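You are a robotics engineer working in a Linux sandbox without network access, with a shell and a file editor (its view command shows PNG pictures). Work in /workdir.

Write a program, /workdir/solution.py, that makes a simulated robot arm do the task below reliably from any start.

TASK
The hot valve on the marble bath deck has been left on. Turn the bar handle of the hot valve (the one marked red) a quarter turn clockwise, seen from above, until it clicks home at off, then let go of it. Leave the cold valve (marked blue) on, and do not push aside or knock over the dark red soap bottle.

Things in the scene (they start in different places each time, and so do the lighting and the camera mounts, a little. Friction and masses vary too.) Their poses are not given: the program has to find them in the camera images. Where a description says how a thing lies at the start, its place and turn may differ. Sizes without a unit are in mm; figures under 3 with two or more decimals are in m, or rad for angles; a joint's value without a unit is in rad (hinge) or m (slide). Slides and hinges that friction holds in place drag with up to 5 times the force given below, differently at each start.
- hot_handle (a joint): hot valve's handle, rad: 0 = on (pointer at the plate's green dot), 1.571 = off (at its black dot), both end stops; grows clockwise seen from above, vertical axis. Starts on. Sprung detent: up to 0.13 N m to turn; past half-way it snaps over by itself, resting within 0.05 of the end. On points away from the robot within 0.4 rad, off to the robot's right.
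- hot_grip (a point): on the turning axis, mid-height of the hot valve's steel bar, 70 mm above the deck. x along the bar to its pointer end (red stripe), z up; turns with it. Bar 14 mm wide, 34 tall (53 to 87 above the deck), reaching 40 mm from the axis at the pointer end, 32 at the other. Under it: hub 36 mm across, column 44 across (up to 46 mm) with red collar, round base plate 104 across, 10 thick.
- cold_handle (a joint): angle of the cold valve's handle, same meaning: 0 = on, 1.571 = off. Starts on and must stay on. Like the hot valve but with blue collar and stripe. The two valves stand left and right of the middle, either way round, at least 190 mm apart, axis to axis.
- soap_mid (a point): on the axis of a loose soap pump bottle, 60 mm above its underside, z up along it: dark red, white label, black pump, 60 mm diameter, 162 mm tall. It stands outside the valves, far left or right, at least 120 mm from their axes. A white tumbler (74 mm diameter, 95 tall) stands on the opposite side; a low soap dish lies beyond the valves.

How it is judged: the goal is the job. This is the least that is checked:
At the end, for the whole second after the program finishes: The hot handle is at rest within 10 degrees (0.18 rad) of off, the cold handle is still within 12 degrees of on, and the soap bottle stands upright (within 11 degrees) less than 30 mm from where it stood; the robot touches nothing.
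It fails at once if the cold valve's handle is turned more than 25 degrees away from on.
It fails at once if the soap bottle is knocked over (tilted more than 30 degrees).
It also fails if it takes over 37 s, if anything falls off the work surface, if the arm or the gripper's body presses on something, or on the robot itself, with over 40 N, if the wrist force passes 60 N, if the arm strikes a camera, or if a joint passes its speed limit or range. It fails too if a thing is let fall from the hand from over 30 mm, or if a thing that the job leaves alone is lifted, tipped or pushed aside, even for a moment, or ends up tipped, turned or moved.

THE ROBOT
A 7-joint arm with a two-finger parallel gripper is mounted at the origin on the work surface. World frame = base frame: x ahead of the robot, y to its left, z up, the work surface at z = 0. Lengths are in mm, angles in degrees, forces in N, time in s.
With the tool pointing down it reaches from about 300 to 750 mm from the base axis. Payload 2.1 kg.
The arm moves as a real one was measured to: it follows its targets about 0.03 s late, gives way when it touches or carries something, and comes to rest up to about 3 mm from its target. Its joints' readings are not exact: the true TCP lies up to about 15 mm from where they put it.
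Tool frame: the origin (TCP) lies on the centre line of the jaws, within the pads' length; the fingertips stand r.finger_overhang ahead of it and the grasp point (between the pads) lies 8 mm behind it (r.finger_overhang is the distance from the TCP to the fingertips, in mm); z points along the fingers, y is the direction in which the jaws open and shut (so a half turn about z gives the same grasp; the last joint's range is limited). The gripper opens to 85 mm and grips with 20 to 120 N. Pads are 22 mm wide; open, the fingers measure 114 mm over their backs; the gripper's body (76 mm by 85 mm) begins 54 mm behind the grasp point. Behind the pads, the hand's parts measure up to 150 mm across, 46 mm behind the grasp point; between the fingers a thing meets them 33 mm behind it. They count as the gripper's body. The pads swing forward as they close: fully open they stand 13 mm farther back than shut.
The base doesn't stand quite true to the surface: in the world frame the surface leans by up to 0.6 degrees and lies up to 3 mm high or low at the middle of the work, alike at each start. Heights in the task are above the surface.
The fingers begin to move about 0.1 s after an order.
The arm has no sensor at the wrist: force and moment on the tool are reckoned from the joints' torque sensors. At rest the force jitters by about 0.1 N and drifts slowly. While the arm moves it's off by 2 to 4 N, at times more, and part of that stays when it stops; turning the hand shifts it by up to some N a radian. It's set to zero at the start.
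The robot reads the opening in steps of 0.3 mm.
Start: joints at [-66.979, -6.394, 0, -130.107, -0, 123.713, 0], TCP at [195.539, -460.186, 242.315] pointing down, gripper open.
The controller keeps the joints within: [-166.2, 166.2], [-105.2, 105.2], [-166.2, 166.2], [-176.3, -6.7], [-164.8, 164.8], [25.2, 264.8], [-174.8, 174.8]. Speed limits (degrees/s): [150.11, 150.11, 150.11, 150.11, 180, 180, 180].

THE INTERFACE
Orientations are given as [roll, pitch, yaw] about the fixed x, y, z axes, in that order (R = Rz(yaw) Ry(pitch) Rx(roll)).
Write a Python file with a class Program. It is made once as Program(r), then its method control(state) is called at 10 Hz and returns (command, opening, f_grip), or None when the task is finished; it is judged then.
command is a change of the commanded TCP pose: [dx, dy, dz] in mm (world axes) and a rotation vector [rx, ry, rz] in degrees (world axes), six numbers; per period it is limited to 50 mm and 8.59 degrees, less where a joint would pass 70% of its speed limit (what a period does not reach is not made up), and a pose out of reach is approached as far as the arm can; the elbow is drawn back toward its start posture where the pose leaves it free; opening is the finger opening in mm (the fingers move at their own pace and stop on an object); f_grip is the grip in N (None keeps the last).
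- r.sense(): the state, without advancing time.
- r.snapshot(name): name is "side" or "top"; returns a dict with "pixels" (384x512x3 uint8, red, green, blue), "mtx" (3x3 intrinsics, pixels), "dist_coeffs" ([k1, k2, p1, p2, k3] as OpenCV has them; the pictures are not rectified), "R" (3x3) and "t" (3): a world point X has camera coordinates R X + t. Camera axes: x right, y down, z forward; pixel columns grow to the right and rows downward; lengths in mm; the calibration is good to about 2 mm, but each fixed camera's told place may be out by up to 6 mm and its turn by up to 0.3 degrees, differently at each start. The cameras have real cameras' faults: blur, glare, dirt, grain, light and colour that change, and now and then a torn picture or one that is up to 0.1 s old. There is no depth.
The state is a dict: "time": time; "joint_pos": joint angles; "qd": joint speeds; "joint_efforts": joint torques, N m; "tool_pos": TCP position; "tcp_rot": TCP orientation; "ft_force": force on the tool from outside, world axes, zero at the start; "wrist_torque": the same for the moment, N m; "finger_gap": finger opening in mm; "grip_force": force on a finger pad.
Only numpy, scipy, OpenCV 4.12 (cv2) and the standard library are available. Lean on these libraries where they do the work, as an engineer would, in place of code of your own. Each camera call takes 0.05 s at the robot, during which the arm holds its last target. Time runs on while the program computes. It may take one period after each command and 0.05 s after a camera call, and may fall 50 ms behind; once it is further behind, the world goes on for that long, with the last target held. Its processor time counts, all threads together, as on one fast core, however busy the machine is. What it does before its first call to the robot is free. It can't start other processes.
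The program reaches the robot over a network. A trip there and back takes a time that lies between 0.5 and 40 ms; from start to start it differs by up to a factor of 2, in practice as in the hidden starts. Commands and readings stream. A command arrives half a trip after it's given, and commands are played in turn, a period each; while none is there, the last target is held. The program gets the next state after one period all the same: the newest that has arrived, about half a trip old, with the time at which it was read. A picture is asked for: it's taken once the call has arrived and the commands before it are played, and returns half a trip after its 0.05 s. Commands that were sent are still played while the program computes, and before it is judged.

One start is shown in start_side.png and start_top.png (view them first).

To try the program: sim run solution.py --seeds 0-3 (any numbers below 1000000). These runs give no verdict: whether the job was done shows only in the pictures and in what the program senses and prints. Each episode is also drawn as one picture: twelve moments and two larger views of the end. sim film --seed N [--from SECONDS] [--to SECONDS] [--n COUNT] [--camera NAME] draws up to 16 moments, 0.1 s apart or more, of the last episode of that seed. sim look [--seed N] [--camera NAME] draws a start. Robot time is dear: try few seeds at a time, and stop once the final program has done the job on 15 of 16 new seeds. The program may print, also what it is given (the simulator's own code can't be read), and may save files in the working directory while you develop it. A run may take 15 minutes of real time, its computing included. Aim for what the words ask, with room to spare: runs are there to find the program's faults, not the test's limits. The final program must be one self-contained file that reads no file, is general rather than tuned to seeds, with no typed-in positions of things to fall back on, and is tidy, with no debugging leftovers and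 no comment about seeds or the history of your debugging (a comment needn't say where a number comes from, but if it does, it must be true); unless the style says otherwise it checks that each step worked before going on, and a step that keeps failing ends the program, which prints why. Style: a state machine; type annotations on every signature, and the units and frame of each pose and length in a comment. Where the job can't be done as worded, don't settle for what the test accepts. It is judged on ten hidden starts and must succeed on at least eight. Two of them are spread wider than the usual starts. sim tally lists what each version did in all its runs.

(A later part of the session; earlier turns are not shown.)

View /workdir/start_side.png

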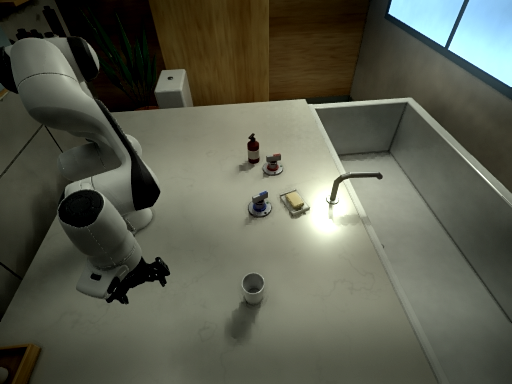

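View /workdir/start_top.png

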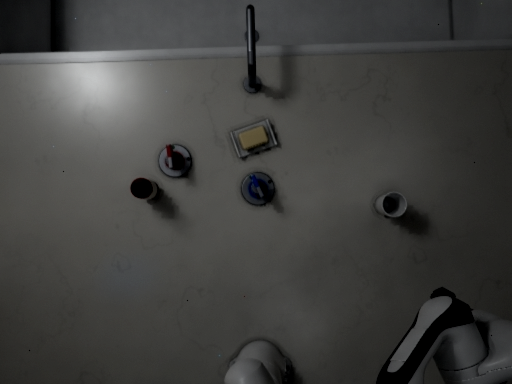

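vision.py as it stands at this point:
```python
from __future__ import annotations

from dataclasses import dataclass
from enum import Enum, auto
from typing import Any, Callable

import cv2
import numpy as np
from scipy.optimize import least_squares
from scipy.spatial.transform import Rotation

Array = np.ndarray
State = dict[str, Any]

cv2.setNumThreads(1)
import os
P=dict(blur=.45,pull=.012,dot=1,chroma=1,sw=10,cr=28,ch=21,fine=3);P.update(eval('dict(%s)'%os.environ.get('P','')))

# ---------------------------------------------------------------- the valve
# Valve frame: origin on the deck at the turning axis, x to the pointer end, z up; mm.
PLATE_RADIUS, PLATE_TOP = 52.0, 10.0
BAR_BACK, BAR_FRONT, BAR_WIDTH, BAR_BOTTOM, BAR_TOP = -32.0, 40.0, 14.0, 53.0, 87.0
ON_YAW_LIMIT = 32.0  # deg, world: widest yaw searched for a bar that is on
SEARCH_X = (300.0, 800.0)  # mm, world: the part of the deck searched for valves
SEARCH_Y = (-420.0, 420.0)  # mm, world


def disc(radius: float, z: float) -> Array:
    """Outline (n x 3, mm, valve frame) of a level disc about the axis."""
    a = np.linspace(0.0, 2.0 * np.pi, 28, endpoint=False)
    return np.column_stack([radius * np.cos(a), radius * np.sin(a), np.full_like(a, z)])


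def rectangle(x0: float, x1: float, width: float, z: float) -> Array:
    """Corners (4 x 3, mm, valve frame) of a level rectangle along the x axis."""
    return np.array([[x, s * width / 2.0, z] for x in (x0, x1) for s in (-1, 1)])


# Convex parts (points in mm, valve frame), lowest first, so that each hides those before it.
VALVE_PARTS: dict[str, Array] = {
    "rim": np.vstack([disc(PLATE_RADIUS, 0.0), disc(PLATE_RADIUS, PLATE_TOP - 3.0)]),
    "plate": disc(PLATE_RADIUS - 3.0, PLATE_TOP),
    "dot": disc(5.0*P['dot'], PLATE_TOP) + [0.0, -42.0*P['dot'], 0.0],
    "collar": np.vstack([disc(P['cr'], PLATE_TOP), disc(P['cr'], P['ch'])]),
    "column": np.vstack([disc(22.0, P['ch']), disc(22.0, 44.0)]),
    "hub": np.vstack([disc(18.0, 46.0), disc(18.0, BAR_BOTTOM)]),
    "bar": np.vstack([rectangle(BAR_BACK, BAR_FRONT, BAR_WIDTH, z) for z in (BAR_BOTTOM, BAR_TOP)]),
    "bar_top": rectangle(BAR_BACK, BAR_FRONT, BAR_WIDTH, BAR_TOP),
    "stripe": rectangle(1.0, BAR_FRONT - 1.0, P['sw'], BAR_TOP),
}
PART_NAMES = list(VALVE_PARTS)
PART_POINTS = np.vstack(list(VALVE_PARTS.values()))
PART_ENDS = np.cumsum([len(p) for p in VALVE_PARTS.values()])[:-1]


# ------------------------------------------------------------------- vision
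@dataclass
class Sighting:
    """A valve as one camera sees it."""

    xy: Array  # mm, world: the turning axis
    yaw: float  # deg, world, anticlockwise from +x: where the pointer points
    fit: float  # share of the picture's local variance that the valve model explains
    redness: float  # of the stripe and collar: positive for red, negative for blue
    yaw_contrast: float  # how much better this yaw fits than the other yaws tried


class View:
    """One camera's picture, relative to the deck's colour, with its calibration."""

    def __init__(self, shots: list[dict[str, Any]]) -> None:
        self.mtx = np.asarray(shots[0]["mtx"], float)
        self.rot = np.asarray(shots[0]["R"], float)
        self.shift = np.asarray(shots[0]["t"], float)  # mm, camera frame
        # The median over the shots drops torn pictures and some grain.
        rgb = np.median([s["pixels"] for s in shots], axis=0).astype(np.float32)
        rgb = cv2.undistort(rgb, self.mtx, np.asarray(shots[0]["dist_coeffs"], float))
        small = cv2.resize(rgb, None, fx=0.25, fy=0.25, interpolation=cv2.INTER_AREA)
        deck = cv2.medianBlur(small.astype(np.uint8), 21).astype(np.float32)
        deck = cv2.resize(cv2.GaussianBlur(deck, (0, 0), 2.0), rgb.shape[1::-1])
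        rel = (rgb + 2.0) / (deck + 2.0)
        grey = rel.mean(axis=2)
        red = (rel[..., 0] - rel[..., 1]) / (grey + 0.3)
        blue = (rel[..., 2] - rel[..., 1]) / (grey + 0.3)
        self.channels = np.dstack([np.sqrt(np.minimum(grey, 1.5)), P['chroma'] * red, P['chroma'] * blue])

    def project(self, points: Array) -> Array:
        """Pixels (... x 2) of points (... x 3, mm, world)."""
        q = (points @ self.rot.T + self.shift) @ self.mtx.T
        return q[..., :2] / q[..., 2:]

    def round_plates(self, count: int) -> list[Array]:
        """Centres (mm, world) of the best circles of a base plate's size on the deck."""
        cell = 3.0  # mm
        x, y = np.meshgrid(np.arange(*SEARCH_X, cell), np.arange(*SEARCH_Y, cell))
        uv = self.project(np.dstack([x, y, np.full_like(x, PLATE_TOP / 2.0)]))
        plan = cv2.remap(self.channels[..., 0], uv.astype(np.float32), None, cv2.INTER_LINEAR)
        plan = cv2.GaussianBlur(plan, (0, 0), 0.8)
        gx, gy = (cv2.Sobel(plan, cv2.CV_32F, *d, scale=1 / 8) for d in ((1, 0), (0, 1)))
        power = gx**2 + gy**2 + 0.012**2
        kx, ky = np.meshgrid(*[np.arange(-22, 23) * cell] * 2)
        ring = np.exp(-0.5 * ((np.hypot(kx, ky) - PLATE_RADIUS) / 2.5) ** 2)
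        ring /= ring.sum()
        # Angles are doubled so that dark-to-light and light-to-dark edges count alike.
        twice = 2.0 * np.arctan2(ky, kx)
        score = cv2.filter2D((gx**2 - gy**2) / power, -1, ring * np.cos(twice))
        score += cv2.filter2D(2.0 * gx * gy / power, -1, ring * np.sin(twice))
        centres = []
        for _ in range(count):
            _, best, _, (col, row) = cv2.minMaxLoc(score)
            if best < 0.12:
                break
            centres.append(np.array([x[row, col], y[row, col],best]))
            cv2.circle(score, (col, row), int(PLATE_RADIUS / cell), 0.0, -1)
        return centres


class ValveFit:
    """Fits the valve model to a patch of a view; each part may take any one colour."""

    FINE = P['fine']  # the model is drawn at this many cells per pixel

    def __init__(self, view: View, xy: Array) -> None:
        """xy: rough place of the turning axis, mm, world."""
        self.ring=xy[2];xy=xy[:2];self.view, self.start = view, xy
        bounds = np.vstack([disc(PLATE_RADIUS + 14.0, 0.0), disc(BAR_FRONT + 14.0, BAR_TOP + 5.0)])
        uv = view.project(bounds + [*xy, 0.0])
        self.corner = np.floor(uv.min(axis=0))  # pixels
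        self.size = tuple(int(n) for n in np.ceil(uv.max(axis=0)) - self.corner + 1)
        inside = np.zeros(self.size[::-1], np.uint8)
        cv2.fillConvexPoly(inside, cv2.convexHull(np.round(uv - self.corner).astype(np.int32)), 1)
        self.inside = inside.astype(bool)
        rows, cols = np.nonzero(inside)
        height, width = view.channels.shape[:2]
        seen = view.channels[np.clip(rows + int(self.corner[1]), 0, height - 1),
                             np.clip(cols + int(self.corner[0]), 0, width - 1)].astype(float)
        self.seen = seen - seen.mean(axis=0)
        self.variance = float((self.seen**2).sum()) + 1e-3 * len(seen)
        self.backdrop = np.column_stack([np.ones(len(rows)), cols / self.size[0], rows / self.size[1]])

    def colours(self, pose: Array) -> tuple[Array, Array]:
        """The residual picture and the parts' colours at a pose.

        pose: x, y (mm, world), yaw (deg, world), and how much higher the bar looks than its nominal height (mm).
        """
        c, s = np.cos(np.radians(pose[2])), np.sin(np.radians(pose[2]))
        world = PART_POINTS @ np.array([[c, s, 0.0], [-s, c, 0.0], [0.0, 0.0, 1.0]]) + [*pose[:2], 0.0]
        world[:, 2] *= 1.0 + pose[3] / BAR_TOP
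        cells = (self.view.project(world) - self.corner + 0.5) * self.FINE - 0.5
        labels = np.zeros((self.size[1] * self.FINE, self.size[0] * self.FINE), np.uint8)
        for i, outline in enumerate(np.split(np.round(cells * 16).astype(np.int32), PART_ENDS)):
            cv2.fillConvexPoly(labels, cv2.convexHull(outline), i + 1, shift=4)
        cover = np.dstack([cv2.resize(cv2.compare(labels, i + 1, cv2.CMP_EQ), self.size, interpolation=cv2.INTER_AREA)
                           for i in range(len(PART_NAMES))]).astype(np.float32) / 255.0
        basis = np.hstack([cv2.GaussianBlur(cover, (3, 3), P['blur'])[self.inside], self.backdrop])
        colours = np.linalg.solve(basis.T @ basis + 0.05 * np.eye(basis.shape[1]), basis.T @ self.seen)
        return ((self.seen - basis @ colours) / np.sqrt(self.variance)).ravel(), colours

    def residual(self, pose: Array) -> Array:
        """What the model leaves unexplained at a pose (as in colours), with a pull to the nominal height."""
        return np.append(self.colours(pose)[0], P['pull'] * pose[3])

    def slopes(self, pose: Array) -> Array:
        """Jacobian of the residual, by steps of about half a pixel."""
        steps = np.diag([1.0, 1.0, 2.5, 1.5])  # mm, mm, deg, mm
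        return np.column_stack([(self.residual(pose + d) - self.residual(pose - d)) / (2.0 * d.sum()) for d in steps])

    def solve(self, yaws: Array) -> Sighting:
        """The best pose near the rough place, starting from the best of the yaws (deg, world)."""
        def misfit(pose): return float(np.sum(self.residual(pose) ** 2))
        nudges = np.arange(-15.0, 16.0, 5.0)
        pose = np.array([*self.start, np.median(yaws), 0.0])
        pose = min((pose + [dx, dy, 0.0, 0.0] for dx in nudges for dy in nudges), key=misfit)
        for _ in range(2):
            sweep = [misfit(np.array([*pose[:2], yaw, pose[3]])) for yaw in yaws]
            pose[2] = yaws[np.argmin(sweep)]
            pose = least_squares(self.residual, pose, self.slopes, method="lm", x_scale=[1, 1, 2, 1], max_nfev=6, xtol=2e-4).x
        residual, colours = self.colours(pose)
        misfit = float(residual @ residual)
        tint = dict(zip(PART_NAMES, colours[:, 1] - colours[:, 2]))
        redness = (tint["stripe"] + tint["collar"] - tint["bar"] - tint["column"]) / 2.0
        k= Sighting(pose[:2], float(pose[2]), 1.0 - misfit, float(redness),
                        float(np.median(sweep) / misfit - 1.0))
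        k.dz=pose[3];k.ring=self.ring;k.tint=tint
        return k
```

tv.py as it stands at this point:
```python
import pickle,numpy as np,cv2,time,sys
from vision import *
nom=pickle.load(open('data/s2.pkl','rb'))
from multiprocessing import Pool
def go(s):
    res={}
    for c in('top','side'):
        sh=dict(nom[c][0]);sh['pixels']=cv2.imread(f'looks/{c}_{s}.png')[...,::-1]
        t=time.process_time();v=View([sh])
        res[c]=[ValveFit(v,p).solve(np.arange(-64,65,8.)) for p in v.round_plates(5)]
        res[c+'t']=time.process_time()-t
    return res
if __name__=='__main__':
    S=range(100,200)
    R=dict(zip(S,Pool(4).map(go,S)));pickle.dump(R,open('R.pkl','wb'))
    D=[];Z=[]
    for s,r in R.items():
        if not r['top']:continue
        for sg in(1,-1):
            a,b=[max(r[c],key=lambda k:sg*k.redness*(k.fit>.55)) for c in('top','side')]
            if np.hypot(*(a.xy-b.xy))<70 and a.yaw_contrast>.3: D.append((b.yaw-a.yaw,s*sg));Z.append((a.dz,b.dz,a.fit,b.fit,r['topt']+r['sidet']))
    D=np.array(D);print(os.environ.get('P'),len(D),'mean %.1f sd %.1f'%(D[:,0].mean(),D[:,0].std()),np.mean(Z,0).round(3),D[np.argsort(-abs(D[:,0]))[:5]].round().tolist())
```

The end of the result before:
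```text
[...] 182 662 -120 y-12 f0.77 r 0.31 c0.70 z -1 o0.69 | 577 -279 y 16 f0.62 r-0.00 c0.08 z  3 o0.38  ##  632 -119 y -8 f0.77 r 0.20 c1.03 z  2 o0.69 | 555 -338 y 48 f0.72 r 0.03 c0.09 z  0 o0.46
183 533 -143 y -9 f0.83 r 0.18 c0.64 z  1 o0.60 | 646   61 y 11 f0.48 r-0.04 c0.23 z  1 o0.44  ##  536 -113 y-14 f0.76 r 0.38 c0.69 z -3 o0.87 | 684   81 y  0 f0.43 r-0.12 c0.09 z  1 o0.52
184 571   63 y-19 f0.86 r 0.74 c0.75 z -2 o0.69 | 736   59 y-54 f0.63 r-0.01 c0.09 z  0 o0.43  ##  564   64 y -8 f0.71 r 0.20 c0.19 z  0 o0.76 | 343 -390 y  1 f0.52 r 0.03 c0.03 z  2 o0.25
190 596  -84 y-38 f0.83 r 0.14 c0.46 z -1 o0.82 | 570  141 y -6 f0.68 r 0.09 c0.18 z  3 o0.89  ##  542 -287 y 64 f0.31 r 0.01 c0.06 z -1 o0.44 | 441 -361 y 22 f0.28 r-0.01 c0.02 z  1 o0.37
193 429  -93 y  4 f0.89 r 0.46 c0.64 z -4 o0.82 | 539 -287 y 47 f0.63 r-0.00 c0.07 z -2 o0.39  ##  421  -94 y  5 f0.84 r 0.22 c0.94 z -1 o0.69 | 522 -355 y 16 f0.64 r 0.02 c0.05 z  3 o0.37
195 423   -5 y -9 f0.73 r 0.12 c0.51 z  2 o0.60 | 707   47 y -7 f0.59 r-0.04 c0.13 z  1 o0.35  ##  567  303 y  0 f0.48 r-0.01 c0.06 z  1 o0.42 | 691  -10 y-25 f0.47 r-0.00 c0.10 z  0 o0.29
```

```bash
cd /workdir; export OMP_NUM_THREADS=1 OPENBLAS_NUM_THREADS=1; sed -i 's/k.tint=tint/k.tint=tint;k.col=dict(zip(PART_NAMES,colours))/' vision.py; python3 tv.py; cat > an2.py <<'E'
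import pickle,numpy as np
from vision import *
R=pickle.load(open('R.pkl','rb'))
def m(pos,neg,w=(0,1,-1)):
    return lambda k:(np.mean([k.col[p] for p in pos],0)-(np.mean([k.col[p] for p in neg],0) if neg else 0))@w
M={'sc-bp':m(['stripe','collar'],['bar','plate']),'sc-p':m(['stripe','collar'],['plate']),'sc-pr':m(['stripe','collar'],['plate','rim']),'s-t':m(['stripe'],['bar_top']),'sc-tp':m(['stripe','collar'],['bar_top','plate']),'sc':m(['stripe','collar'],[]),'sc-b':m(['stripe','collar'],['bar']),'sc-btpr':m(['stripe','collar'],['bar','bar_top','plate','rim']),'red sc-bp':m(['stripe','collar'],['bar','plate'],(0,1,0)),'red sc-btpr':m(['stripe','collar'],['bar','bar_top','plate','rim'],(0,1,0)),'red2':m(['stripe','collar'],['bar','bar_top','plate','rim'],(0,1,-.5))}
for c in('side','top'):
  H={};O=[]
  for s,r in R.items():
    L=sorted(r[c],key=lambda k:-k.fit-k.ring)
    if len(L)<2:continue
    L=L[:1]+[k for k in L[1:] if np.hypot(*(k.xy-L[0].xy))>30]
    h=max(L[:2],key=M['sc-bp']); H[s]=(h,[k for k in L if k is not h])
    if c=='top' and (h.fit<.62 or M['sc-bp'](h)<.1):del H[s]
  print(c,len(H),'min hot',sorted((round(h.fit+h.ring,2),s) for s,(h,o) in H.items())[:6],'max third',sorted((round(o[1].fit+o[1].ring,2),s) for s,(h,o) in H.items() if len(o)>1)[-6:])
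  for n,f in M.items():
    print(n,'hot',sorted((round(float(f(h)),2),s) for s,(h,o) in H.items())[:4],'other',sorted((round(float(f(k)),2),s) for s,(h,o) in H.items() for k in o if k.fit+k.ring>1.1)[-4:])
E
python3 an2.py
```

```text
None 136 mean -1.6 sd 5.5 [ 0.127 -0.761  0.778  0.835  0.982] [[-36.0, 146.0], [19.0, -173.0], [-15.0, 136.0], [14.0, 124.0], [-12.0, 197.0]]
side 100 min hot [(np.float64(1.21), 118), (np.float64(1.24), 132), (np.float64(1.24), 133), (np.float64(1.26), 125), (np.float64(1.26), 163), (np.float64(1.28), 135)] max third [(np.float64(1.23), 161), (np.float64(1.24), 107), (np.float64(1.24), 154), (np.float64(1.26), 182), (np.float64(1.29), 172), (np.float64(1.29), 173)]
sc-bp hot [(0.13, 129), (0.17, 190), (0.19, 151), (0.19, 158)] other [(0.21, 119), (0.21, 171), (0.21, 179), (0.23, 115)]
sc-p hot [(0.12, 129), (0.12, 190), (0.14, 151), (0.16, 158)] other [(0.33, 115), (0.41, 149), (0.41, 179), (0.45, 133)]
sc-pr hot [(0.12, 129), (0.15, 190), (0.18, 123), (0.18, 151)] other [(0.31, 171), (0.34, 115), (0.39, 181), (0.42, 179)]
s-t hot [(0.16, 130), (0.18, 129), (0.18, 151), (0.18, 158)] other [(0.25, 179), (0.26, 112), (0.26, 171), (0.27, 115)]
sc-tp hot [(0.09, 129), (0.12, 151), (0.13, 190), (0.15, 158)] other [(0.32, 115), (0.32, 181), (0.34, 133), (0.37, 179)]
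sc hot [(0.05, 123), (0.1, 129), (0.11, 151), (0.11, 190)] other [(0.39, 171), (0.39, 179), (0.44, 149), (0.48, 181)]
sc-b hot [(0.13, 129), (0.14, 132), (0.15, 133), (0.15, 195)] other [(0.14, 115), (0.16, 194), (0.19, 190), (0.22, 150)]
sc-btpr hot [(0.11, 129), (0.17, 190), (0.18, 151), (0.18, 158)] other [(0.25, 190), (0.28, 115), (0.3, 179), (0.33, 181)]
red sc-bp hot [(0.13, 129), (0.13, 190), (0.17, 158), (0.17, 195)] other [(0.2, 150), (0.22, 171), (0.22, 179), (0.23, 115)]
red sc-btpr hot [(0.11, 129), (0.13, 190), (0.17, 158), (0.17, 195)] other [(0.25, 171), (0.28, 115), (0.3, 179), (0.31, 181)]
red2 hot [(0.11, 129), (0.15, 190), (0.18, 158), (0.2, 151)] other [(0.24, 171), (0.28, 115), (0.3, 179), (0.32, 181)]
top 74 min hot [(np.float64(1.14), 129), (np.float64(1.19), 101), (np.float64(1.23), 143), (np.float64(1.32), 119), (np.float64(1.32), 142), (np.float64(1.32), 150)] max third [(np.float64(1.3), 119), (np.float64(1.3), 140), (np.float64(1.31), 196), (np.float64(1.32), 156), (np.float64(1.34), 128), (np.float64(1.36), 132)]
sc-bp hot [(0.11, 150), (0.13, 143), (0.16, 101), (0.18, 165)] other [(0.29, 136), (0.3, 107), (0.37, 130), (0.42, 110)]
sc-p hot [(0.13, 150), (0.14, 143), (0.2, 101), (0.2, 180)] other [(0.37, 140), (0.39, 136), (0.49, 130), (0.55, 110)]
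sc-pr hot [(0.13, 150), (0.15, 143), (0.21, 101), (0.21, 142)] other [(0.38, 140), (0.41, 136), (0.51, 130), (0.54, 110)]
s-t hot [(-0.09, 129), (0.01, 143), (0.12, 101), (0.23, 150)] other [(0.28, 136), (0.3, 110), (0.31, 101), (0.39, 130)]
sc-tp hot [(0.12, 150), (0.16, 143), (0.18, 101), (0.18, 180)] other [(0.36, 107), (0.39, 136), (0.46, 110), (0.47, 130)]
sc hot [(0.03, 150), (0.11, 180), (0.15, 182), (0.17, 142)] other [(0.44, 136), (0.47, 140), (0.51, 130), (0.58, 110)]
sc-b hot [(-0.23, 129), (-0.11, 151), (-0.07, 165), (0.09, 150)] other [(0.23, 165), (0.23, 179), (0.26, 130), (0.28, 110)]
sc-btpr hot [(0.12, 150), (0.15, 143), (0.17, 101), (0.19, 180)] other [(0.33, 107), (0.35, 136), (0.43, 110), (0.44, 130)]
red sc-bp hot [(0.13, 143), (0.16, 150), (0.17, 129), (0.18, 151)] other [(0.31, 136), (0.33, 179), (0.37, 130), (0.42, 110)]
red sc-btpr hot [(0.15, 143), (0.17, 150), (0.21, 184), (0.22, 124)] other [(0.34, 179), (0.36, 136), (0.43, 130), (0.44, 110)]
red2 hot [(0.14, 150), (0.15, 143), (0.2, 101), (0.22, 124)] other [(0.33, 107), (0.36, 136), (0.43, 130), (0.44, 110)]
```

```bash
cd /workdir; cat > solution.py <<'E'
"""Shut the hot valve: find it, grip its bar from above, turn it to its end stop and let go.

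Lengths are in mm, angles in degrees, forces in N, moments in N m and times in s.
"World" is the robot's base frame. A yaw is a heading about world z, anticlockwise from +x.
A hand pose is (x, y, z, yaw): the TCP in the world frame, with the tool pointing straight down;
at yaw 0 the jaws open along world y, so a hand and a bar of equal yaw fit each other.
"""

from __future__ import annotations

from dataclasses import dataclass
from enum import Enum, auto
from typing import Any, Callable

import cv2
import numpy as np
from scipy.optimize import least_squares
from scipy.spatial.transform import Rotation

Array = np.ndarray
State = dict[str, Any]

cv2.setNumThreads(1)

# ------------------------------------------------------------------ the valve
# Valve frame: origin on the deck at the turning axis, x toward the pointer end, z up.
PLATE_RADIUS, PLATE_TOP = 52.0, 10.0  # mm, valve frame
BAR_BACK, BAR_FRONT, BAR_WIDTH = -32.0, 40.0, 14.0  # mm, valve frame
BAR_BOTTOM, BAR_TOP = 53.0, 87.0  # mm, valve frame
QUARTER_TURN = 90.0  # deg, clockwise from on to off


def disc(radius: float, z: float) -> Array:
    """Outline (n x 3) of a level disc about the axis; mm, valve frame."""
    a = np.linspace(0.0, 2.0 * np.pi, 28, endpoint=False)
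    return np.column_stack([radius * np.cos(a), radius * np.sin(a), np.full_like(a, z)])


def rectangle(x0: float, x1: float, width: float, z: float) -> Array:
    """Corners (4 x 3) of a level rectangle along the x axis; mm, valve frame."""
    return np.array([[x, side * width / 2.0, z] for x in (x0, x1) for side in (-1, 1)])


# Convex parts (points in mm, valve frame), lowest first, so that each hides those before it.
VALVE_PARTS: dict[str, Array] = {
    "rim": np.vstack([disc(PLATE_RADIUS, 0.0), disc(PLATE_RADIUS, PLATE_TOP - 3.0)]),
    "plate": disc(PLATE_RADIUS - 3.0, PLATE_TOP),
    "dot": disc(5.0, PLATE_TOP) + [0.0, -42.0, 0.0],  # the black dot, while the valve is on
    "collar": np.vstack([disc(28.0, PLATE_TOP), disc(28.0, 21.0)]),
    "column": np.vstack([disc(22.0, 21.0), disc(22.0, 44.0)]),
    "hub": np.vstack([disc(18.0, 46.0), disc(18.0, BAR_BOTTOM)]),
    "bar": np.vstack([rectangle(BAR_BACK, BAR_FRONT, BAR_WIDTH, z) for z in (BAR_BOTTOM, BAR_TOP)]),
    "bar_top": rectangle(BAR_BACK, BAR_FRONT, BAR_WIDTH, BAR_TOP),
    "stripe": rectangle(1.0, BAR_FRONT - 1.0, 10.0, BAR_TOP),
}
PART_POINTS = np.vstack(list(VALVE_PARTS.values()))  # mm, valve frame
PART_ENDS = np.cumsum([len(points) for points in VALVE_PARTS.values()])[:-1]

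# --------------------------------------------------------------------- vision
CAMERAS = ("top", "side")
SHOTS = 3  # pictures per camera and look
SEARCH_X = (300.0, 800.0)  # mm, world: the part of the deck searched for valves
SEARCH_Y = (-420.0, 420.0)  # mm, world
ON_YAWS = np.arange(-64.0, 65.0, 8.0)  # deg, world: yaws tried for a bar that is on
SAME_PLACE = 35.0  # mm, on the deck: sightings nearer than this are of one thing
MIN_RED_EVIDENCE = 0.06
RED_LEAD = 1.4  # the hot valve's evidence must be this many times that of any other thing


@dataclass
class Sighting:
    """A possible valve as one camera sees it."""

    camera: str
    xy: Array  # mm, world: the turning axis
    yaw: float  # deg, world: where the pointer points
    fit: float  # share of the local variance of the picture that the valve model explains
    roundness: float  # 0 to 1: how much of a base plate's outline shows
    redness: float  # of stripe and collar: positive for red, negative for blue
    sharpness: float  # how much worse the other yaws fit, as a share of the misfit

    @property
    def red_evidence(self) -> float:
        """Redness, discounted as far as the thing does not look like a valve."""
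        likeness = np.clip((self.fit - 0.5) / 0.25, 0, 1) * np.clip((self.roundness - 0.25) / 0.35, 0, 1)
        return float(self.redness * likeness)


class View:
    """One camera's picture, taken relative to the deck's colour, and its calibration."""

    def __init__(self, camera: str, shots: list[dict[str, Any]]) -> None:
        self.camera = camera
        self.mtx = np.asarray(shots[0]["mtx"], float)  # pixels
        self.rot = np.asarray(shots[0]["R"], float)  # world to camera
        self.shift = np.asarray(shots[0]["t"], float)  # mm, camera frame
        # The median over the shots drops a torn picture and some of the grain.
        rgb = np.median([shot["pixels"] for shot in shots], axis=0).astype(np.float32)
        rgb = cv2.undistort(rgb, self.mtx, np.asarray(shots[0]["dist_coeffs"], float))
        small = cv2.resize(rgb, None, fx=0.25, fy=0.25, interpolation=cv2.INTER_AREA)
        deck = cv2.medianBlur(small.astype(np.uint8), 21).astype(np.float32)
        deck = cv2.resize(cv2.GaussianBlur(deck, (0, 0), 2.0), rgb.shape[1::-1])
        relative = (rgb + 2.0) / (deck + 2.0)
        grey = relative.mean(axis=2)
        red = (relative[..., 0] - relative[..., 1]) / (grey + 0.3)
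        blue = (relative[..., 2] - relative[..., 1]) / (grey + 0.3)
        self.channels = np.dstack([np.sqrt(np.minimum(grey, 1.5)), red, blue])

    def project(self, points: Array) -> Array:
        """Pixels (... x 2) of points (... x 3; mm, world)."""
        rays = (points @ self.rot.T + self.shift) @ self.mtx.T
        return rays[..., :2] / rays[..., 2:]

    def round_plates(self, count: int) -> list[tuple[Array, float]]:
        """Centre (mm, world) and roundness of the best plate-sized circles on the deck."""
        cell = 3.0  # mm, world: cell of the plan view
        x, y = np.meshgrid(np.arange(*SEARCH_X, cell), np.arange(*SEARCH_Y, cell))
        pixels = self.project(np.dstack([x, y, np.full_like(x, PLATE_TOP / 2.0)]))
        plan = cv2.remap(self.channels[..., 0], pixels.astype(np.float32), None, cv2.INTER_LINEAR)
        plan = cv2.GaussianBlur(plan, (0, 0), 0.8)
        gx, gy = (cv2.Sobel(plan, cv2.CV_32F, *order, scale=1 / 8) for order in ((1, 0), (0, 1)))
        power = gx**2 + gy**2 + 0.012**2
        kx, ky = np.meshgrid(*[np.arange(-22, 23) * cell] * 2)
        ring = np.exp(-0.5 * ((np.hypot(kx, ky) - PLATE_RADIUS) / 2.5) ** 2)
        ring /= ring.sum()
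        # Angles are doubled so that dark-to-light and light-to-dark edges count alike.
        doubled = 2.0 * np.arctan2(ky, kx)
        score = cv2.filter2D((gx**2 - gy**2) / power, -1, ring * np.cos(doubled))
        score += cv2.filter2D(2.0 * gx * gy / power, -1, ring * np.sin(doubled))
        plates = []
        for _ in range(count):
            _, roundness, _, (col, row) = cv2.minMaxLoc(score)
            if roundness < 0.25:
                break
            plates.append((np.array([x[row, col], y[row, col]]), roundness))
            cv2.circle(score, (col, row), int(PLATE_RADIUS / cell), 0.0, -1)
        return plates


class ValveFit:
    """Fits the valve model to a patch of a view; each part may take any one colour.

    A model pose is x, y (mm, world), yaw (deg, world) and a stretch of the valve's height (mm).
    """

    FINE = 3  # the model is drawn at this many cells per pixel

    def __init__(self, view: View, xy: Array) -> None:
        """xy: the rough place of the turning axis; mm, world."""
        self.view, self.start = view, xy
        bounds = np.vstack([disc(PLATE_RADIUS + 14.0, 0.0), disc(BAR_FRONT + 14.0, BAR_TOP + 5.0)])
        outline = view.project(bounds + [*xy, 0.0])  # pixels
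        self.corner = np.floor(outline.min(axis=0))  # pixels
        self.size = tuple(int(n) for n in np.ceil(outline.max(axis=0)) - self.corner + 1)
        mask = np.zeros(self.size[::-1], np.uint8)
        cv2.fillConvexPoly(mask, cv2.convexHull(np.round(outline - self.corner).astype(np.int32)), 1)
        self.inside = mask.astype(bool)
        rows, cols = np.nonzero(mask)
        height, width = view.channels.shape[:2]
        seen = view.channels[np.clip(rows + int(self.corner[1]), 0, height - 1),
                             np.clip(cols + int(self.corner[0]), 0, width - 1)].astype(float)
        self.seen = seen - seen.mean(axis=0)
        self.spread = np.sqrt(np.sum(self.seen**2) + 1e-3 * len(seen))
        self.backdrop = np.column_stack([np.ones(len(rows)), cols / self.size[0], rows / self.size[1]])

    def paint(self, pose: Array) -> tuple[Array, Array]:
        """The best colours of the parts at a model pose, and what they leave unexplained."""
        turn = Rotation.from_euler("z", pose[2], degrees=True)
        world = turn.apply(PART_POINTS * [1.0, 1.0, 1.0 + pose[3] / BAR_TOP]) + [*pose[:2], 0.0]
        cells = (self.view.project(world) - self.corner + 0.5) * self.FINE - 0.5
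        labels = np.zeros((self.size[1] * self.FINE, self.size[0] * self.FINE), np.uint8)
        outlines = np.split(np.round(cells * 16).astype(np.int32), PART_ENDS)
        for label, outline in enumerate(outlines, start=1):
            cv2.fillConvexPoly(labels, cv2.convexHull(outline), label, shift=4)
        cover = np.dstack([
            cv2.resize(cv2.compare(labels, label, cv2.CMP_EQ), self.size, interpolation=cv2.INTER_AREA)
            for label in range(1, len(outlines) + 1)
        ]).astype(np.float32) / 255.0
        basis = np.hstack([cv2.GaussianBlur(cover, (3, 3), 0.45)[self.inside], self.backdrop])
        colours = np.linalg.solve(basis.T @ basis + 0.05 * np.eye(basis.shape[1]), basis.T @ self.seen)
        return colours, (self.seen - basis @ colours).ravel() / self.spread

    def residual(self, pose: Array) -> Array:
        """What is unexplained at a model pose, with a pull toward the nominal height."""
        return np.append(self.paint(pose)[1], 0.008 * pose[3])

    def misfit(self, pose: Array) -> float:
        """The share of the patch's variance that is unexplained at a model pose."""
        return float(np.sum(self.residual(pose) ** 2))

    def slopes(self, pose: Array) -> Array:
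        """Jacobian of the residual at a model pose, by steps wide enough to move the drawing."""
        steps = np.diag([1.0, 1.0, 2.5, 1.5])  # mm, mm, deg, mm
        return np.column_stack([(self.residual(pose + step) - self.residual(pose - step)) / (2.0 * step.sum())
                                for step in steps])

    def solve(self, yaws: Array, roundness: float) -> Sighting:
        """The best fit near the rough place, starting from the best of the yaws (deg, world)."""
        nudges = np.arange(-15.0, 16.0, 5.0)  # mm, world
        coarse = [np.array([*self.start + [dx, dy], np.median(yaws), 0.0]) for dx in nudges for dy in nudges]
        results = []
        for x, y in (self.start, min(coarse, key=self.misfit)[:2]):
            sweep = [self.misfit(np.array([x, y, yaw, 0.0])) for yaw in yaws]
            first = np.array([x, y, yaws[np.argmin(sweep)], 0.0])
            results.append(least_squares(self.residual, first, self.slopes, method="lm",
                                         x_scale=[1, 1, 2, 1], max_nfev=8, xtol=2e-4).x)
        pose = min(results, key=self.misfit)
        misfit = self.misfit(pose)
        others = np.median([self.misfit(np.array([*pose[:2], yaw, pose[3]])) for yaw in yaws])
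        colours = self.paint(pose)[0]
        tint = dict(zip(VALVE_PARTS, colours[:, 1] - colours[:, 2]))
        redness = (tint["stripe"] + tint["collar"] - tint["bar"] - tint["plate"]) / 2.0
        return Sighting(self.view.camera, pose[:2], float(pose[2]), 1.0 - misfit, roundness,
                        float(redness), float(others / misfit - 1.0))


def find_hot_valve(views: list[View]) -> list[Sighting]:
    """The cameras' sightings of the one thing that is clearly the reddest valve; empty if none is."""
    sightings = [ValveFit(view, xy).solve(ON_YAWS, roundness)
                 for view in views for xy, roundness in view.round_plates(5)]
    things: list[dict[str, Sighting]] = []
    for new in sorted(sightings, key=lambda s: -abs(s.red_evidence)):
        for thing in things:
            if any(np.linalg.norm(new.xy - old.xy) < SAME_PLACE for old in thing.values()):
                thing.setdefault(new.camera, new)
                break
        else:
            things.append({new.camera: new})
    evidence = [sum(s.red_evidence for s in thing.values()) for thing in things]
    runner_up, best = np.sort([0.0, 0.0, *evidence])[-2:]
    if best < max(MIN_RED_EVIDENCE, RED_LEAD * runner_up):
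        return []
    return list(things[int(np.argmax(evidence))].values())


def merge(sightings: list[Sighting]) -> tuple[Array, float]:
    """The axis (mm, world) and yaw (deg, world) of a valve, trusting the clearer sightings more."""
    weights = [max(s.sharpness, 0.01) ** 2 * (2.0 if s.camera == "top" else 1.0) for s in sightings]
    mean = np.average([[*s.xy, s.yaw] for s in sightings], axis=0, weights=weights)
    return mean[:2], float(mean[2])


# --------------------------------------------------------------------- motion
PERIOD = 0.1  # s
HOVER_TIPS = 225.0  # mm, world z of the fingertips while travelling: well over the bottle
NEAR_TIPS = BAR_TOP + 20.0  # mm, world z of the fingertips from which they come down slowly
GRIP_TIPS = 68.0  # mm, world z of the shut fingertips on the bar
OPENING = 70.0  # mm between the pads around the bar
FULL_OPENING = 85.0  # mm between the pads
SOFT_GRIP, FIRM_GRIP = 20.0, 50.0  # N
CLOSING_STEP = 3.0  # mm of opening per period
BAR_GAPS = (10.0, 27.0)  # mm between the pads that mean the bar is held; the hub would give 36
BUMP_FORCE = 12.0  # N, against the descent
ABORT_FORCE = 40.0  # N
FORCE_DEADBAND = 2.5  # N
GIVE = 0.08  # mm per period and N that the hand yields to a sideways force
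MAX_GIVE = 2.5  # mm per period
TURN_STEP, CREEP_STEP = 2.2, 1.0  # deg per period
STOP_MOMENT = 0.6  # N m about world z that means the end stop
STOP_WINDOW = 22.0  # deg on either side of the expected end stop
OFF_TOLERANCE = 25.0  # deg between the seen and the expected yaw at off
MAX_LOOKS, MAX_TRIES = 3, 3
LAST_TRY_TIME = 21.0  # s: a try begun later could not be finished
RETREAT_TIME = 32.0  # s: from here on the hand only lets go and rises


class Phase(Enum):
    LOOK = auto()
    TRAVEL = auto()
    LOWER = auto()
    STRADDLE = auto()
    GRIP = auto()
    TURN = auto()
    RELEASE = auto()
    RISE = auto()
    CHECK = auto()
    DONE = auto()


def hand_pose(state: State) -> Array:
    """The measured hand pose (mm, deg; world)."""
    return np.array([*state["tool_pos"], state["tcp_rot"][2]])


def glide(change: Array, speed: float, turn_speed: float = 50.0) -> list[Array]:
    """A change of hand pose (mm, deg; world) as smooth steps, at peak speeds in mm/s and deg/s."""
    seconds = np.pi / 2.0 * max(np.linalg.norm(change[:3]) / speed, abs(change[3]) / turn_speed, 0.2)
    progress = 0.5 - 0.5 * np.cos(np.linspace(0.0, np.pi, int(np.ceil(seconds / PERIOD)) + 1))
    return [share * change for share in np.diff(progress)]


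def pause(periods: int) -> list[Array]:
    """Steps that hold the hand still."""
    return [np.zeros(4) for _ in range(periods)]


class Program:
    """The state machine. Each phase's handler gives the period's change of hand pose (mm, deg; world)."""

    def __init__(self, r: Any) -> None:
        self.robot = r
        self.handlers: dict[Phase, Callable[[State], Array]] = {
            Phase.LOOK: self.look, Phase.TRAVEL: self.travel, Phase.LOWER: self.lower,
            Phase.STRADDLE: self.straddle, Phase.GRIP: self.grip, Phase.TURN: self.turn,
            Phase.RELEASE: self.release, Phase.RISE: self.rise, Phase.CHECK: self.check,
        }
        self.phase = Phase.LOOK
        self.ticks = 0  # periods spent in this phase
        self.steps: list[Array] = []  # planned changes of hand pose (mm, deg; world)
        self.opening = FULL_OPENING  # mm, as ordered
        self.grip_force = SOFT_GRIP  # N, as ordered
        self.seen_axis = np.zeros(2)  # mm, world: the hot valve's axis in the cameras
        self.aim = np.zeros(2)  # mm, world: the same axis by the arm's readings, as best known
        self.bar_yaw = 0.0  # deg, world: the bar as last seen
        self.off_yaw = 0.0  # deg, world: the bar at off
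        self.grip_tips = GRIP_TIPS  # mm, world z
        self.clearance = OPENING  # mm between the pads on the way down and up
        self.force_zero = np.zeros(3)  # N, world
        self.moment_zero = 0.0  # N m about world z
        self.streak = 0  # periods in a row for which the awaited sign has held
        self.tries = 0
        self.fault = ""  # what went wrong in this try

    def control(self, state: State) -> tuple[Array, float, float] | None:
        """One period: the change of TCP pose (mm, deg; world), the opening (mm) and the grip (N)."""
        if state["time"] > RETREAT_TIME and self.phase in (Phase.STRADDLE, Phase.GRIP, Phase.TURN):
            self.back_out("time is running out")
        self.ticks += 1
        step = self.handlers[self.phase](state)
        if self.phase is Phase.DONE:
            return None
        return np.array([*step[:3], 0.0, 0.0, step[3]]), self.opening, self.grip_force

    # ---------------------------------------------------------------- helpers
    def enter(self, phase: Phase) -> Array:
        """Change phase; the hand holds still for this period."""
        self.phase, self.ticks, self.streak, self.steps = phase, 0, 0, []
        return np.zeros(4)

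    def finish(self, message: str) -> Array:
        """End the program and say why."""
        print(message)
        return self.enter(Phase.DONE)

    def back_out(self, fault: str) -> Array:
        """Give this try up: let go and rise."""
        print(f"Try {self.tries}: {fault}.")
        self.fault = fault
        return self.enter(Phase.RELEASE)

    def view(self, camera: str) -> View:
        """A fresh view from one camera."""
        return View(camera, [self.robot.snapshot(camera) for _ in range(SHOTS)])

    def way_to(self, state: State, tips: float) -> Array:
        """Change of hand pose (mm, deg; world) to over the bar, with shut fingertips at z = tips (mm, world)."""
        return np.array([*self.aim, tips + self.robot.finger_overhang, self.bar_yaw]) - hand_pose(state)

    def tare(self, state: State) -> None:
        """Take the present force and moment as zero."""
        self.force_zero = np.array(state["ft_force"])
        self.moment_zero = float(state["wrist_torque"][2])

    def force(self, state: State) -> Array:
        """Force on the tool since the last tare; N, world."""
        return state["ft_force"] - self.force_zero

    def give_way(self, state: State) -> Array:
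        """A level change of hand pose (mm, deg; world) that eases the force from the bar."""
        push = self.force(state)[:2]
        size = float(np.linalg.norm(push))
        distance = min(GIVE * max(size - FORCE_DEADBAND, 0.0), MAX_GIVE)  # mm
        return np.array([*push * distance / max(size, 1e-6), 0.0, 0.0])

    def held_for(self, sign: bool, periods: int) -> bool:
        """Whether the sign has now held for so many periods in a row."""
        self.streak = self.streak + 1 if sign else 0
        return self.streak >= periods

    # ----------------------------------------------------------------- phases
    def look(self, state: State) -> Array:
        """Find the hot valve while the arm is out of the way."""
        sightings = find_hot_valve([self.view(camera) for camera in CAMERAS])
        if not sightings:
            if self.ticks >= MAX_LOOKS:
                return self.finish("Stopped: neither camera shows clearly which valve is the hot one.")
            return np.zeros(4)
        self.seen_axis, self.bar_yaw = merge(sightings)
        self.aim, self.off_yaw = self.seen_axis.copy(), self.bar_yaw - QUARTER_TURN
        print(f"Hot valve at {self.aim.round()} mm, yaw {self.bar_yaw:.0f} deg, "
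              f"seen by {' and '.join(s.camera for s in sightings)}.")
        return self.enter(Phase.TRAVEL)

    def travel(self, state: State) -> Array:
        """Go to high over the valve with the jaws across the bar."""
        if self.ticks == 1:
            self.tries, self.fault, self.opening = self.tries + 1, "", self.clearance
            self.steps = glide(self.way_to(state, HOVER_TIPS), 350.0) + pause(2)
        if self.steps:
            return self.steps.pop(0)
        miss = self.way_to(state, HOVER_TIPS)
        if np.linalg.norm(miss[:3]) > 25.0 or abs(miss[3]) > 10.0:
            return self.finish("Stopped: the arm cannot reach the place over the valve.")
        return self.enter(Phase.LOWER)

    def lower(self, state: State) -> Array:
        """Come down to just over the bar."""
        if self.ticks == 1:
            self.tare(state)
            self.steps = glide(self.way_to(state, NEAR_TIPS), 180.0) + pause(1)
        if np.linalg.norm(self.force(state)) > BUMP_FORCE:
            return self.back_out("the hand met something above the valve")
        return self.steps.pop(0) if self.steps else self.enter(Phase.STRADDLE)

    def straddle(self, state: State) -> Array:
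        """Come down slowly, a finger on each side of the bar."""
        if self.ticks == 1:
            self.tare(state)
            self.steps = glide(self.way_to(state, self.grip_tips), 50.0) + pause(3)
        if np.linalg.norm(self.force(state)) > BUMP_FORCE:
            self.clearance = FULL_OPENING
            return self.back_out("a finger met the valve on the way down")
        return self.steps.pop(0) if self.steps else self.enter(Phase.GRIP)

    def grip(self, state: State) -> Array:
        """Shut the jaws gently and let the bar draw the hand to its middle."""
        if self.ticks == 1:
            self.tare(state)
        push = float(np.linalg.norm(self.force(state)))
        gap = state["finger_gap"]  # mm
        if push < 10.0:
            self.opening = max(self.opening - CLOSING_STEP, 0.0)
        if push > ABORT_FORCE or self.ticks > 70:
            return self.back_out("the hand did not settle on the bar")
        if not self.held_for(self.opening < 6.0 and push < 8.0, 2):
            return self.give_way(state)
        if not BAR_GAPS[0] < gap < BAR_GAPS[1]:
            self.grip_tips += -12.0 if gap <= BAR_GAPS[0] else 10.0
            return self.back_out(f"the jaws shut to {gap:.0f} mm, which is not the bar")
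        self.opening, self.grip_force = 0.0, FIRM_GRIP
        return self.enter(Phase.TURN)

    def turn(self, state: State) -> Array:
        """Turn clockwise, yielding sideways to the valve's axis, until the end stop is felt."""
        to_go = hand_pose(state)[3] - self.off_yaw  # deg
        resisting = state["wrist_torque"][2] - self.moment_zero  # N m, anticlockwise
        push = float(np.linalg.norm(self.force(state)))
        if state["finger_gap"] < BAR_GAPS[0]:
            self.grip_tips -= 8.0
            return self.back_out("the bar slipped from the jaws")
        if push > ABORT_FORCE:
            return self.back_out("the valve pushed back too hard")
        if self.held_for(to_go < STOP_WINDOW and resisting > STOP_MOMENT, 2):
            print(f"End stop felt after {self.bar_yaw - hand_pose(state)[3]:.0f} deg.")
            return self.enter(Phase.RELEASE)
        if to_go < -STOP_WINDOW:
            return self.back_out("no end stop was felt")
        pace = min(TURN_STEP, 0.5 * self.ticks) if to_go > 12.0 else CREEP_STEP  # deg per period
        pace *= np.clip((22.0 - push) / 12.0, 0.0, 1.0)
        return self.give_way(state) - [0.0, 0.0, 0.0, pace]

    def release(self, state: State) -> Array:
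        """Open the jaws clear of the bar."""
        self.opening = max(self.opening, OPENING - 15.0)
        if state["finger_gap"] > self.opening - 3.0:
            self.grip_force = SOFT_GRIP
            return self.enter(Phase.RISE)
        if self.ticks > 20:
            return self.finish("Stopped: the jaws do not open.")
        return np.zeros(4)

    def rise(self, state: State) -> Array:
        """Go straight up to the travelling height."""
        if self.ticks == 1:
            self.steps = glide(self.way_to(state, HOVER_TIPS) * [0.0, 0.0, 1.0, 0.0], 200.0) + pause(1)
        return self.steps.pop(0) if self.steps else self.enter(Phase.CHECK)

    def check(self, state: State) -> Array:
        """See where the bar points, from the side as the arm hides it from above; try again if it is not off."""
        yaws = self.off_yaw + np.arange(-16.0, QUARTER_TURN + 17.0, 8.0)  # deg, world
        bar = ValveFit(self.view("side"), self.seen_axis).solve(yaws, 1.0)
        clear = bar.fit > 0.55 and bar.sharpness > 0.1
        seen_off = clear and abs(bar.yaw - self.off_yaw) < OFF_TOLERANCE
        if seen_off:
            return self.finish(f"Done: the bar is seen {bar.yaw - self.off_yaw:.0f} deg from the expected off.")
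        if not clear and not self.fault:
            return self.finish("Done: the end stop was felt, but the picture is too poor to confirm it.")
        fault = self.fault or "the bar is not seen at off"
        if self.tries >= MAX_TRIES or state["time"] > LAST_TRY_TIME:
            return self.finish(f"Stopped after {self.tries} tries: {fault}.")
        if clear:
            self.bar_yaw = bar.yaw
        return self.enter(Phase.TRAVEL)
E
cat > logtail.py <<'E'

import pickle as _p
_P=Program
class _R:
    def __init__(s,r): s.r=r;s.finger_overhang=r.finger_overhang;s.shots=[]
    def snapshot(s,c):
        k=s.r.snapshot(c);s.shots.append((c,k));return k
_f=find_hot_valve
def find_hot_valve(v):
    o=_f(v)
    for k in o:print('  ',k.camera,k.xy.round(1),'y%.1f f%.2f o%.2f r%.2f s%.2f'%(k.yaw,k.fit,k.roundness,k.redness,k.sharpness))
    return o
class Program(_P):
    def __init__(s,r):
        super().__init__(_R(r));s.log=[]
    def control(s,st):
        ph=s.phase.name;o=super().control(st);s.log.append((ph,st,o,s.force_zero.copy(),s.moment_zero))
        if o is None:
            n=int(abs(s.robot.shots[0][1]['t'][0])*1e4);print('LOG',n)
            _p.dump(dict(log=s.log,shots=s.robot.shots,axis=s.seen_axis,off=s.off_yaw),open(f'/workdir/data/l{n}.pkl','wb'))
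        return o
E
cat > dev.sh <<'E'
cat ${2:-solution.py} logtail.py > dev.py; sim run dev.py --seeds $1 | tee o.txt
awk '/^seed .*: /{s=$2;sub(":","",s)} /LOG/{print "mv data/l"$2".pkl data/run"s".pkl"}' o.txt | sh
E
cat > tv.py <<'E'
import pickle,numpy as np,cv2,time,sys
from solution import *
nom=pickle.load(open('data/s2.pkl','rb'))
from multiprocessing import Pool
def go(s):
    res={}
    for c in('top','side'):
        sh=dict(nom[c][0]);sh['pixels']=cv2.imread(f'looks/{c}_{s}.png')[...,::-1]
        t=time.process_time();v=View(c,[sh])
        res[c]=find_hot_valve([v]);res[c+'t']=time.process_time()-t
    return res
if __name__=='__main__':
    S=range(int(sys.argv[1]),int(sys.argv[2]))
    R=dict(zip(S,Pool(4).map(go,S)));D=[]
    for s,r in R.items():
        a,b=r['top'],r['side']
        if not b or (a and (np.hypot(*(a[0].xy-b[0].xy))>70 or abs(a[0].yaw-b[0].yaw)>10)) or b[0].red_evidence<.13:print(s,*['\n   %s %s y%.1f f%.2f o%.2f r%.2f s%.2f e%.2f'%(k.camera,k.xy.round(),k.yaw,k.fit,k.roundness,k.redness,k.sharpness,k.red_evidence) for k in a+b])
        if a and b and a[0].sharpness>.3 and np.hypot(*(a[0].xy-b[0].xy))<70:D.append(b[0].yaw-a[0].yaw)
    print(len(D),np.mean(D),np.std(D),np.mean([r['topt']+r['sidet'] for r in R.values()]))
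E
OMP_NUM_THREADS=1 OPENBLAS_NUM_THREADS=1 python3 tv.py 100 200; bash dev.sh 0
```

```text
122 
   top [736.  -0.] y-74.6 f0.62 o0.52 r0.27 s0.24 e0.10 
   side [524.  75.] y-28.8 f0.86 o0.71 r0.63 s0.60 e0.63
129 
   top [672. -24.] y73.4 f0.61 o0.51 r0.45 s0.26 e0.14 
   side [ 522. -183.] y0.9 f0.86 o0.55 r0.13 s0.58 e0.11
143 
   top [470. 331.] y-42.3 f0.76 o0.47 r0.12 s0.43 e0.08 
   side [533. 158.] y-5.0 f0.87 o0.76 r0.53 s0.44 e0.53
190 
   side [570. 141.] y-5.7 f0.68 o0.89 r0.17 s0.16 e0.13
71 -1.2260138600886268 3.7310399705477373 1.25629644343
seed 0: ran (18.94 s, 1.07 s of it while the program computed)
  peaks (forces smoothed over 0.04 s; joint_speed as a share of its limit): {'wrist_N': 3.79, 'joint_speed': 0.2}
  printed:
       side [568.6 155.6] y-10.7 f0.87 o0.52 r0.52 s0.52
       top [574.6 161.4] y-11.9 f0.85 o0.63 r0.28 s1.45
    Hot valve at [574. 161.] mm, yaw -12 deg, seen by side and top.
    End stop felt after 91 deg.
    Done: the bar is seen 3 deg from the expected off.
    LOG 73209
seed 0 drawn, picture: /workdir/pics/film_9_0.png
1 run
```

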